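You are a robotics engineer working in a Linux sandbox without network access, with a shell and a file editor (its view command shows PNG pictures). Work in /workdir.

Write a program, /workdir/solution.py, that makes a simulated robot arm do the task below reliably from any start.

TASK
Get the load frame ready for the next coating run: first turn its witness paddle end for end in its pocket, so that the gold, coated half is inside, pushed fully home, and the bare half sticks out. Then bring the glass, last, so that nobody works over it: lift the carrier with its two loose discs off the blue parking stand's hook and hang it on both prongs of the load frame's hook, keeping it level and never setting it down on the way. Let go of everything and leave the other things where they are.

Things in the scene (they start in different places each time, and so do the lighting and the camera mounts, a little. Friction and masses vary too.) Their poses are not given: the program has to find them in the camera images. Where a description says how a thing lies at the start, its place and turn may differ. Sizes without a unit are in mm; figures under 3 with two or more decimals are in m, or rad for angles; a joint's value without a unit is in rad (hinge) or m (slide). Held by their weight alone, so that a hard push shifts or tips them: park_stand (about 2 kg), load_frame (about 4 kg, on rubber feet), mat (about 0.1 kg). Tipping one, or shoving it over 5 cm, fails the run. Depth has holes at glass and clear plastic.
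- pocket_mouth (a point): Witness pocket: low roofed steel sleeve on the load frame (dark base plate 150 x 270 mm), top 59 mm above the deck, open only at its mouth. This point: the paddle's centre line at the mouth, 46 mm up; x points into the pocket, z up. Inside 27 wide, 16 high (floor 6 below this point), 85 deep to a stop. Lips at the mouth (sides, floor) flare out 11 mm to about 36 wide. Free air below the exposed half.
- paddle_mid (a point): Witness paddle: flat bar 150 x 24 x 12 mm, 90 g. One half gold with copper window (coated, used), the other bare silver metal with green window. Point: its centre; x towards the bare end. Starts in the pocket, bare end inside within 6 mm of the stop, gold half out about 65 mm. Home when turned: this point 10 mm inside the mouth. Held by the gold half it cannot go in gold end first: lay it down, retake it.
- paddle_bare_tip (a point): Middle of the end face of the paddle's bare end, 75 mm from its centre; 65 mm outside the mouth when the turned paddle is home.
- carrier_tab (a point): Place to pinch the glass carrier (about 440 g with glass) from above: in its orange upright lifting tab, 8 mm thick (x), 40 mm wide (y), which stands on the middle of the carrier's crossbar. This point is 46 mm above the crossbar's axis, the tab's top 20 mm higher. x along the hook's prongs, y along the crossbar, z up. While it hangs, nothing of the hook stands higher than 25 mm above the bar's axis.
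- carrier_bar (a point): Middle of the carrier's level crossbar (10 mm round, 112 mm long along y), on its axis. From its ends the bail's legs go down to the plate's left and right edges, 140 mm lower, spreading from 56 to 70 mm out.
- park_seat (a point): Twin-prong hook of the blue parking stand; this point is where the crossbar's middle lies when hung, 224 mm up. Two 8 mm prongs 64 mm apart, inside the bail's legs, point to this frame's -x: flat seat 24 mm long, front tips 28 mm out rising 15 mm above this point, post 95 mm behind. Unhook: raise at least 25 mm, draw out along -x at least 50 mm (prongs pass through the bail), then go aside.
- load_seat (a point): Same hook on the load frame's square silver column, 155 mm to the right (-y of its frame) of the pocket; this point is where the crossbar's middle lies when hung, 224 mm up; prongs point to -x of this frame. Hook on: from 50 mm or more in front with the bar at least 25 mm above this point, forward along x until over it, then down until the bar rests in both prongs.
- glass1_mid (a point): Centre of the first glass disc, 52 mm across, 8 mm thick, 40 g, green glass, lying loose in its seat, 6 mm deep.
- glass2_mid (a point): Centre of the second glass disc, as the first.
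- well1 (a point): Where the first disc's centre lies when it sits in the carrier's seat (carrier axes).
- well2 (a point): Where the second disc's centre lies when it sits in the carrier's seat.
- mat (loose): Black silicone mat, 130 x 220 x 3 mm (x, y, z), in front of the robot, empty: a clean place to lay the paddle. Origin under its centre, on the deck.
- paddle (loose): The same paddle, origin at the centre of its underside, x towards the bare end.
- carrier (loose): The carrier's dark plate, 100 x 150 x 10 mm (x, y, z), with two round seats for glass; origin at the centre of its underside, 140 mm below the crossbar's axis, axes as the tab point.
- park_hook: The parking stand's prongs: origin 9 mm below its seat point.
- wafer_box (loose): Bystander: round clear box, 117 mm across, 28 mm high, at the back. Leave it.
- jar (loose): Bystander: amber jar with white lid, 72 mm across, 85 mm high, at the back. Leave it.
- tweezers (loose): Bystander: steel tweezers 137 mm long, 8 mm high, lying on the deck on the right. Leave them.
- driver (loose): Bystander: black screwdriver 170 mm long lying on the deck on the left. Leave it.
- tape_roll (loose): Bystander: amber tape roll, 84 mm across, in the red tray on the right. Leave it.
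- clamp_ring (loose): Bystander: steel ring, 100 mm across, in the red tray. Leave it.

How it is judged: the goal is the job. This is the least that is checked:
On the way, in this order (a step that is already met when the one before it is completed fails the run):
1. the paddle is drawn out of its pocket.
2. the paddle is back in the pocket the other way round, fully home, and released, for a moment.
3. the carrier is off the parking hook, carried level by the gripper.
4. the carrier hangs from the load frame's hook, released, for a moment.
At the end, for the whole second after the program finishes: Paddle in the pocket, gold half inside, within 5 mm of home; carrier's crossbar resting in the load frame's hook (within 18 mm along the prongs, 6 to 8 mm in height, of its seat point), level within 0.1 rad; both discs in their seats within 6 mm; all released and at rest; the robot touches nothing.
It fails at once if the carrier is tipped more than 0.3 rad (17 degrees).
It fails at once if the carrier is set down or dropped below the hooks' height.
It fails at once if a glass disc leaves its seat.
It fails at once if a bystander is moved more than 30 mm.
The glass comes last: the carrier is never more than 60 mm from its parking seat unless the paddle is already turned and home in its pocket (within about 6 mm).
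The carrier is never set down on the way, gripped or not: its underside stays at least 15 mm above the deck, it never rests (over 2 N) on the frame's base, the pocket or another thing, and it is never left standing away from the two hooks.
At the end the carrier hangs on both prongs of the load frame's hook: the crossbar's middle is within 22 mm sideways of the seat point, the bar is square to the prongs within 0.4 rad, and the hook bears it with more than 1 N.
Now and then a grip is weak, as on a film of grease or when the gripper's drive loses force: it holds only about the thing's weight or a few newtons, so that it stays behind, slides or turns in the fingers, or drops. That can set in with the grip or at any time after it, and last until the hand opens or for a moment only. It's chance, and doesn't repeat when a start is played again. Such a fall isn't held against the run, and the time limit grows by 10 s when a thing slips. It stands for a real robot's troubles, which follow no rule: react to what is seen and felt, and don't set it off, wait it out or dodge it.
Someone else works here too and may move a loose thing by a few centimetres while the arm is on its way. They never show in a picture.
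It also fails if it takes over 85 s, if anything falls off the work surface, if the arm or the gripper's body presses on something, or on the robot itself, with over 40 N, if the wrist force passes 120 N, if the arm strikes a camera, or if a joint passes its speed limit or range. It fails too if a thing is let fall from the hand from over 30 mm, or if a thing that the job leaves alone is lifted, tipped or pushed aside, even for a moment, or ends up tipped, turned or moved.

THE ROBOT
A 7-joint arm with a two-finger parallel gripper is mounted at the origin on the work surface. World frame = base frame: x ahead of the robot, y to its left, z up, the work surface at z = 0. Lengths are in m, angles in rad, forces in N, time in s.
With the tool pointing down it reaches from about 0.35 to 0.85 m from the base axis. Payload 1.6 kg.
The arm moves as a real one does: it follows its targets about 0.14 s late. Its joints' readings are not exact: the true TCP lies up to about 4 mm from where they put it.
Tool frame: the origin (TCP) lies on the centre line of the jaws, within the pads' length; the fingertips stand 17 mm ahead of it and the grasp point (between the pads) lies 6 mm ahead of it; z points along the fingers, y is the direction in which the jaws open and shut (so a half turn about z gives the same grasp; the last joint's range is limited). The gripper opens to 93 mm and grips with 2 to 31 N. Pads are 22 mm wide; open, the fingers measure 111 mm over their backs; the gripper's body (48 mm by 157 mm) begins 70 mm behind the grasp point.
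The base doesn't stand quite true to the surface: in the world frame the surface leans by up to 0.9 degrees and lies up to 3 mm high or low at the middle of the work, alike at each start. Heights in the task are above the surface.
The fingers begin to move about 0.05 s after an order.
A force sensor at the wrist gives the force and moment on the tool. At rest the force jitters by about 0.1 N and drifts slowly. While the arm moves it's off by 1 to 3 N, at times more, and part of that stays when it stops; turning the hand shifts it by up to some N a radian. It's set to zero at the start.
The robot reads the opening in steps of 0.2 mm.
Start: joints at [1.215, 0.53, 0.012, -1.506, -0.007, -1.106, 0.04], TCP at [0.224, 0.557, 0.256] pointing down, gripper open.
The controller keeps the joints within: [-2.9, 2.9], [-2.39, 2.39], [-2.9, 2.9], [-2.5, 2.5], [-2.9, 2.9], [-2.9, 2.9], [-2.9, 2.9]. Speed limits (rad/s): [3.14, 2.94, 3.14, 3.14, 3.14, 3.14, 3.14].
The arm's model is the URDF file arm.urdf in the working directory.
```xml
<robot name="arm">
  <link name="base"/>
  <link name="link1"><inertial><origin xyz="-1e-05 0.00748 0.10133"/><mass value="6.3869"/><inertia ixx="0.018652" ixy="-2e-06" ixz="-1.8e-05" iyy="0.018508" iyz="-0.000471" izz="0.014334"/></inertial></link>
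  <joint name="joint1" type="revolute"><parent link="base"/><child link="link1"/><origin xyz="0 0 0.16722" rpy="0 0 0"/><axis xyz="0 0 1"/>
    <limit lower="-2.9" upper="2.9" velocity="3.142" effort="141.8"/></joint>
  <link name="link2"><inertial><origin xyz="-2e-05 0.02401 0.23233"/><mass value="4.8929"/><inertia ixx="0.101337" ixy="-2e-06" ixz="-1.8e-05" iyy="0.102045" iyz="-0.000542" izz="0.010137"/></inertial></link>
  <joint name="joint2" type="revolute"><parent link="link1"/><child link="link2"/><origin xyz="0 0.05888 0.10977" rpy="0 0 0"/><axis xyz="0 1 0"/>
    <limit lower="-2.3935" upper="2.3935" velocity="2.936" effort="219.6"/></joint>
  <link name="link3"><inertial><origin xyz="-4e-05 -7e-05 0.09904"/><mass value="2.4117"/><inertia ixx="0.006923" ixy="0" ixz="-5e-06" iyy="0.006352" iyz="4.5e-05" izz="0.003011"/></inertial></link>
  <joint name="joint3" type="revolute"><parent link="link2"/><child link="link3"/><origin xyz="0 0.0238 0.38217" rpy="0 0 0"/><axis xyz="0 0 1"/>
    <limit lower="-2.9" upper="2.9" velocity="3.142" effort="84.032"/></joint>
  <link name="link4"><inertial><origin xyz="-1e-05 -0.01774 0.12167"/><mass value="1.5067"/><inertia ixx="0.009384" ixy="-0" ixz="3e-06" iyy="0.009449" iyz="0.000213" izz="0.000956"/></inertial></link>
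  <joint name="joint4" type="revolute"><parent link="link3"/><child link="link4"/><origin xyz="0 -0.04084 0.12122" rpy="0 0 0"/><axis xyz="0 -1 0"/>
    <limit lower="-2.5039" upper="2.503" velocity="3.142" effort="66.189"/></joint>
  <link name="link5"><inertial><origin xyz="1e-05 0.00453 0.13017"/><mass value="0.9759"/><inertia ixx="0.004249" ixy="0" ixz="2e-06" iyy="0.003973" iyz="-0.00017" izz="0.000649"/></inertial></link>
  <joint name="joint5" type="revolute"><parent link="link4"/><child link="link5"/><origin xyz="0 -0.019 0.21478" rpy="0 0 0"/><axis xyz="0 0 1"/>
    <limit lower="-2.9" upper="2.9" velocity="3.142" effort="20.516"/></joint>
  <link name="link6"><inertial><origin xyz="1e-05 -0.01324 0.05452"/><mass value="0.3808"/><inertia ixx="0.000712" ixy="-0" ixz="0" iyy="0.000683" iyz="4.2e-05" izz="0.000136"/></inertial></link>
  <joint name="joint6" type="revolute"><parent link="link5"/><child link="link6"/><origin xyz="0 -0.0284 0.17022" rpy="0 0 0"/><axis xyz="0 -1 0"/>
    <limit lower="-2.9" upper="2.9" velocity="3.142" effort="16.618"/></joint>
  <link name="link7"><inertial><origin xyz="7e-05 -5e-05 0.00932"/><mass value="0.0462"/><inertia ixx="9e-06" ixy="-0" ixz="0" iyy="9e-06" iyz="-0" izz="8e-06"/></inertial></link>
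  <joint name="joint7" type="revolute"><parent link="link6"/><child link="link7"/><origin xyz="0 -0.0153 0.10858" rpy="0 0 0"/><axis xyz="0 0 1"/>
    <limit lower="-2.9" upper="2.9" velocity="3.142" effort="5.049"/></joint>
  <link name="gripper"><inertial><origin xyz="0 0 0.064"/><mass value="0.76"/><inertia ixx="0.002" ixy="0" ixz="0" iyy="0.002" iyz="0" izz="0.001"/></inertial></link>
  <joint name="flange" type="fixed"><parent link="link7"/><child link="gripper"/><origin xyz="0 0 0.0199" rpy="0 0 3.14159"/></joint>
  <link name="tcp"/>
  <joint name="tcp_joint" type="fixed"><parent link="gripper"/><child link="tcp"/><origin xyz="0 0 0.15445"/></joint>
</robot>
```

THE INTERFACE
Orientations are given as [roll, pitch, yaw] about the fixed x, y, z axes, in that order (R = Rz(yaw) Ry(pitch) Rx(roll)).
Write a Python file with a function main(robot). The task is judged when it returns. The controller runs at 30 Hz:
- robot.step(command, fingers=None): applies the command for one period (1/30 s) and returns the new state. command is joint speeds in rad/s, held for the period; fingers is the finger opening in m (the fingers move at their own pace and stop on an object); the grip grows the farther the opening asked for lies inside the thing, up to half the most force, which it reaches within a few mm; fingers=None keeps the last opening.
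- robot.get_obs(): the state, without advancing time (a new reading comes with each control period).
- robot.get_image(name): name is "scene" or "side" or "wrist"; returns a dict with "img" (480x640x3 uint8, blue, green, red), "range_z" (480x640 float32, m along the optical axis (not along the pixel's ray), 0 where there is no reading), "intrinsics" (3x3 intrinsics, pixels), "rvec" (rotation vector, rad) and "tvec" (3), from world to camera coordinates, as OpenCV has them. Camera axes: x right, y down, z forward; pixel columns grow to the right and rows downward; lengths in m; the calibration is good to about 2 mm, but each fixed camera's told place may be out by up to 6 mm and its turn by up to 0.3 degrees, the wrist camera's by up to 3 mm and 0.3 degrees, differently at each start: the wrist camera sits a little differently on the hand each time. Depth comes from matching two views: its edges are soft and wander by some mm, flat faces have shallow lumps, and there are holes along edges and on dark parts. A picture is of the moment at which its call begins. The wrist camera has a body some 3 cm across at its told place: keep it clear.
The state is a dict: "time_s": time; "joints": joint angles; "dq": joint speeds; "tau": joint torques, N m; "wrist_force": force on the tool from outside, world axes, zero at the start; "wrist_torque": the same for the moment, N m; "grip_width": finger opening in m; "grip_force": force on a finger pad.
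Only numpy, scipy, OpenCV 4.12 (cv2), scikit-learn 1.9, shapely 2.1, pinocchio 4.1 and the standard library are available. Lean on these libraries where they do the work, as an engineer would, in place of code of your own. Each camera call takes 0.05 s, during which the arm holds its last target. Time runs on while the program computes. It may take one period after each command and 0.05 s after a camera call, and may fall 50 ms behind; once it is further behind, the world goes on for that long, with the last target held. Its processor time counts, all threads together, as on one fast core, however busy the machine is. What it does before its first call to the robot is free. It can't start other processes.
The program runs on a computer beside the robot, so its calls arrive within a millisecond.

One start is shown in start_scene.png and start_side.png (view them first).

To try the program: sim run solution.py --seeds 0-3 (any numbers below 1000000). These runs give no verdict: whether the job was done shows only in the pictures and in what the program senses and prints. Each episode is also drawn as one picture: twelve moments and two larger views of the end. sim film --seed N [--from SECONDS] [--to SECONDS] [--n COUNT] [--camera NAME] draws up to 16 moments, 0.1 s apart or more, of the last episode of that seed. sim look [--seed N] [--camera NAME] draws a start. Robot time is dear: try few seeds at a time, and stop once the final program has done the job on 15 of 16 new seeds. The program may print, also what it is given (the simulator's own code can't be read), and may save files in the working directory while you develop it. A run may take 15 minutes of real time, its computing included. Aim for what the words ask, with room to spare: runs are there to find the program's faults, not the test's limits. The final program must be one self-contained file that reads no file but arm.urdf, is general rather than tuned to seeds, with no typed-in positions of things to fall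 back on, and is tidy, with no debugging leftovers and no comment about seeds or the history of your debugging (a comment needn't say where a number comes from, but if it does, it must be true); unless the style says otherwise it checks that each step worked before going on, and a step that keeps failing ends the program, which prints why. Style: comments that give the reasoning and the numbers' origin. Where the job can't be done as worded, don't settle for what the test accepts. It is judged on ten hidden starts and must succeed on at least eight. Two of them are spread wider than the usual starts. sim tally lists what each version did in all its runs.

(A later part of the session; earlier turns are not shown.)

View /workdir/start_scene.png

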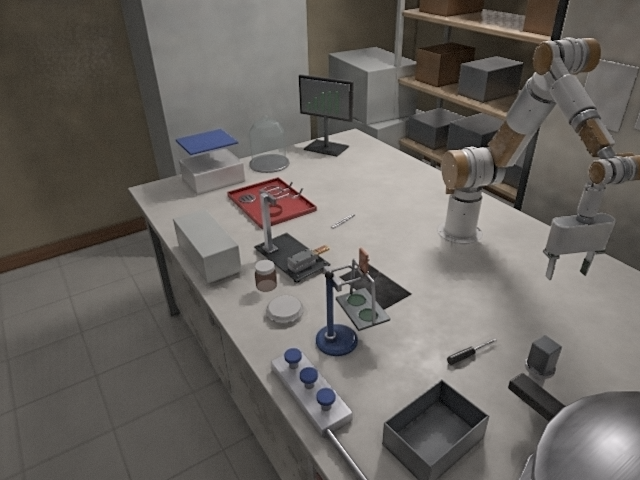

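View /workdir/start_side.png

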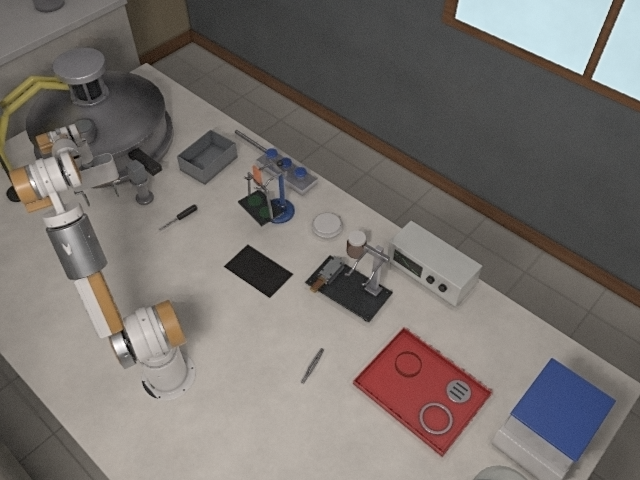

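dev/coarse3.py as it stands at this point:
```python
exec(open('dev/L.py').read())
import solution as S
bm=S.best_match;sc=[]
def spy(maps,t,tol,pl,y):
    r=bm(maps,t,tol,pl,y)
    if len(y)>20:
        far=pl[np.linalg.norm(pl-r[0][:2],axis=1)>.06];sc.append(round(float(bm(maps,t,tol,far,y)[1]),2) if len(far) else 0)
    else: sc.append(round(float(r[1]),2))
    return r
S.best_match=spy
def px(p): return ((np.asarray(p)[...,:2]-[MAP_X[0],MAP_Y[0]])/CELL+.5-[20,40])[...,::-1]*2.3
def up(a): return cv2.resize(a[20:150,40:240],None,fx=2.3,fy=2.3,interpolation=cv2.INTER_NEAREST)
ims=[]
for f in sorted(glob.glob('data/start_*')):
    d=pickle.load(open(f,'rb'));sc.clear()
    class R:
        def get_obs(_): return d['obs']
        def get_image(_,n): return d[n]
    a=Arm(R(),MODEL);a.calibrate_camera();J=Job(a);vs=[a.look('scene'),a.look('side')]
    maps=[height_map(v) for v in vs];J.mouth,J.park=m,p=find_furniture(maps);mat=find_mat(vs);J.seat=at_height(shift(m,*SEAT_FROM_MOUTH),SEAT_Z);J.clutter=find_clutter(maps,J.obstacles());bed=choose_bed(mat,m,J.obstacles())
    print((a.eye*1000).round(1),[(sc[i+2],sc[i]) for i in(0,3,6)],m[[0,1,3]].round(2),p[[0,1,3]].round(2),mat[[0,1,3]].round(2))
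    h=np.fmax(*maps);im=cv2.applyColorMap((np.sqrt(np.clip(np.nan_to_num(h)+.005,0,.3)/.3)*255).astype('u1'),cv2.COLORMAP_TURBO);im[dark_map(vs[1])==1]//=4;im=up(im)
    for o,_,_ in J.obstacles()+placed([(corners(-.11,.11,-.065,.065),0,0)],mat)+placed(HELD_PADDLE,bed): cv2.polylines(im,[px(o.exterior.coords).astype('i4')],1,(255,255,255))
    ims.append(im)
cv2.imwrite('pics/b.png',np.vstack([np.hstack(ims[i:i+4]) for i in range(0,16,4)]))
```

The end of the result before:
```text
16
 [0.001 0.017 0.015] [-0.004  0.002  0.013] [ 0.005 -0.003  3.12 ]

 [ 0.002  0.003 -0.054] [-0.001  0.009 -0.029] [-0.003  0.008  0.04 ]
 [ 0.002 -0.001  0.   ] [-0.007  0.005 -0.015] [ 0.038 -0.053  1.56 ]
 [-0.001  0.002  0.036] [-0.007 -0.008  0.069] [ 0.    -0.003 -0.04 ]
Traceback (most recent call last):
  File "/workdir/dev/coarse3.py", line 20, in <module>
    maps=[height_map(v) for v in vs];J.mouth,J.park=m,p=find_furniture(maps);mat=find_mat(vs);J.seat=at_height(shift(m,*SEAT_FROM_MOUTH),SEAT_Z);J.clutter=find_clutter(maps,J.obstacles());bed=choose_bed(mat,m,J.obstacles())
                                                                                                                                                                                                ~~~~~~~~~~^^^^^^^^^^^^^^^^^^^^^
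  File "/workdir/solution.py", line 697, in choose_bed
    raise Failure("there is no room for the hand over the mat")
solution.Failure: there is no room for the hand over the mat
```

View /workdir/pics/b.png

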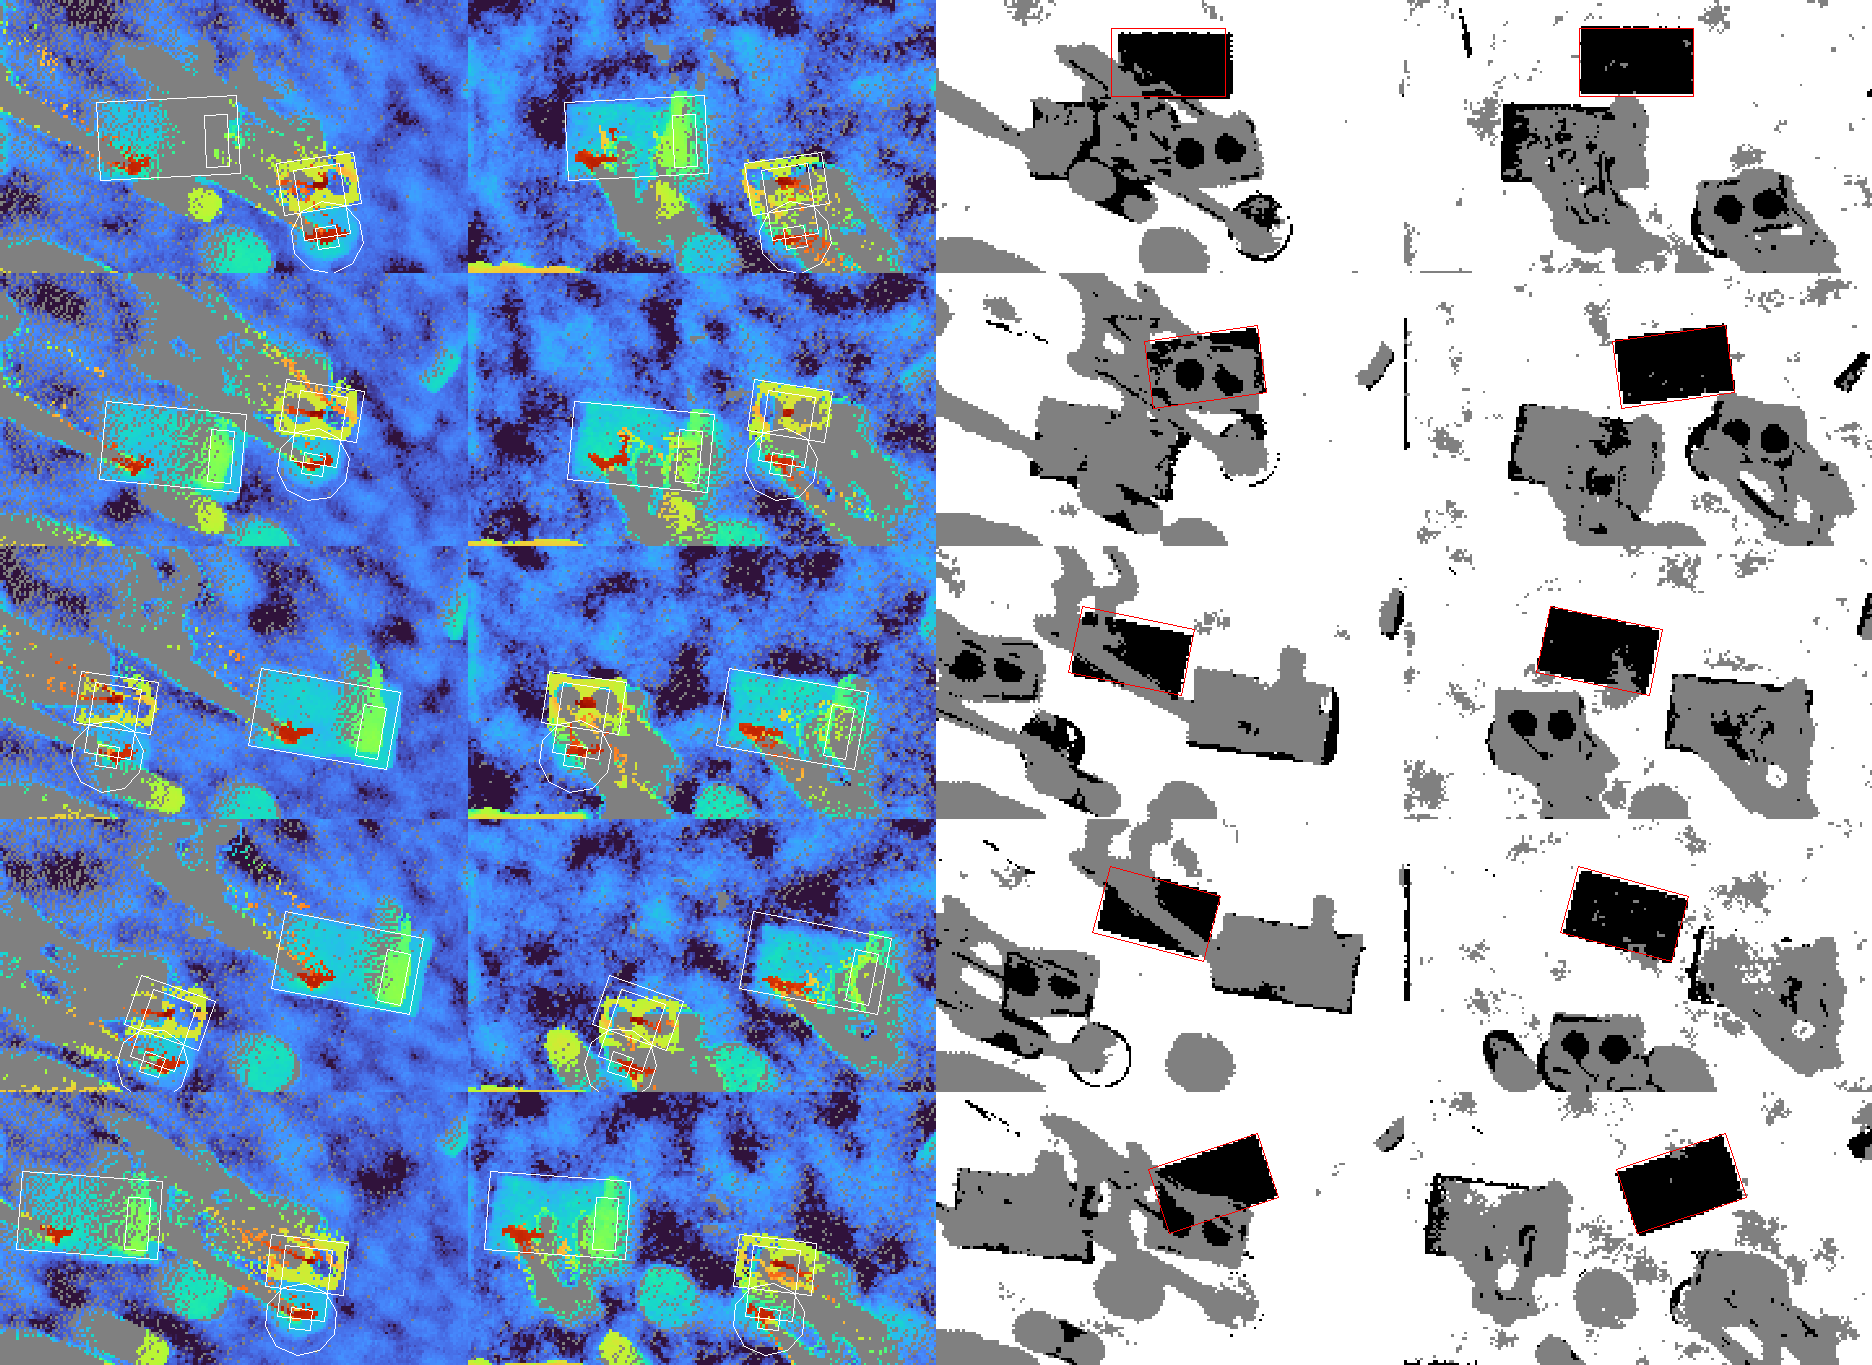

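```bash
cd /workdir; python3 - <<'E'
s=open('dev/coarse3.py').read()
s=s.replace(";bed=choose_bed(mat,m,J.obstacles())","\n    try: bed=choose_bed(mat,m,J.obstacles())\n    except Failure as e: print(e);bed=np.zeros(4)")
open('dev/coarse3.py','w').write(s)
E
python3 dev/coarse3.py
```

View /workdir/pics/b.png

```text
there is no room for the hand over the mat
[ 0.6  1.6 -0.5] [(0.77, 0.47), (0.62, 0.38), (0.81, 0.66)] [ 0.56 -0.2   0.05] [ 0.54  0.2  -0.03] [ 0.47  0.09 -1.45]
there is no room for the hand over the mat
[-0.1  2.7 -0.3] [(0.74, 0.48), (0.58, 0.43), (0.77, 0.65)] [ 0.51 -0.13  0.03] [0.52 0.17 0.15] [ 0.45  0.1  -1.51]
[-1.9  0.8  2.9] [(0.79, 0.46), (0.55, 0.38), (0.85, 0.65)] [0.59 0.34 0.03] [ 0.53 -0.23  0.09] [ 0.53 -0.01 -1.47]
[ 0.8  1.1 -0.3] [(0.77, 0.48), (0.61, 0.37), (0.9, 0.68)] [0.55 0.35 0.15] [ 0.51 -0.24 -0.43] [ 0.45 -0.08  1.45]
[ 0.3  0.5 -0.9] [(0.76, 0.48), (0.54, 0.39), (0.86, 0.66)] [ 0.61  0.24 -0.05] [ 0.58 -0.2   0.05] [ 0.48  0.03 -1.57]
[-1.4  3.9  0.2] [(0.78, 0.49), (0.57, 0.39), (0.87, 0.68)] [0.61 0.28 0.05] [ 0.61 -0.3  -0.21] [ 0.5  -0.08  1.27]
[-1.1  1.8 -0.9] [(0.78, 0.46), (0.6, 0.47), (0.91, 0.71)] [ 0.53 -0.16 -0.01] [0.58 0.29 0.41] [ 0.52  0.07 -1.37]
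[-0.9  2.2  1.3] [(0.79, 0.48), (0.62, 0.38), (0.95, 0.71)] [0.6  0.27 0.21] [ 0.6  -0.23  0.27] [ 0.44  0.11 -1.23]
[1.1 1.1 1.5] [(0.72, 0.46), (0.49, 0.38), (0.81, 0.64)] [0.51 0.33 0.15] [ 0.54 -0.23  0.07] [ 0.5  -0.05  1.41]
there is no room for the hand over the mat
[-2.2  4.  -0.9] [(0.79, 0.47), (0.59, 0.38), (0.83, 0.67)] [ 0.61 -0.18  0.01] [0.56 0.23 0.07] [ 0.48  0.14 -1.23]
[ 0.6  1.4 -1.2] [(0.77, 0.45), (0.55, 0.4), (0.81, 0.64)] [0.53 0.31 0.03] [ 0.62 -0.19  0.09] [ 0.42 -0.09  1.39]
[ 0.   1.9 -0.3] [(0.8, 0.47), (0.51, 0.38), (0.91, 0.7)] [0.63 0.26 0.19] [ 0.62 -0.3   0.13] [ 0.45 -0.05  1.39]
[-4.   1.5 -0.5] [(0.75, 0.47), (0.61, 0.44), (0.91, 0.7)] [ 0.59  0.27 -0.15] [ 0.64 -0.15  0.29] [ 0.42  0.12 -1.31]
[-1.4  3.2 -0.4] [(0.75, 0.46), (0.59, 0.45), (0.88, 0.68)] [ 0.59  0.28 -0.01] [ 0.62 -0.26 -0.27] [ 0.42 -0.1   1.47]
[-0.1  1.3  1.7] [(0.77, 0.51), (0.6, 0.46), (0.82, 0.67)] [ 0.61 -0.14  0.01] [0.5  0.34 0.25] [ 0.45  0.09 -1.21]
[-2.2  1.1  3.3] [(0.72, 0.47), (0.6, 0.43), (0.82, 0.65)] [ 0.58 -0.15  0.01] [0.59 0.15 0.15] [ 0.43  0.11 -1.43]
```

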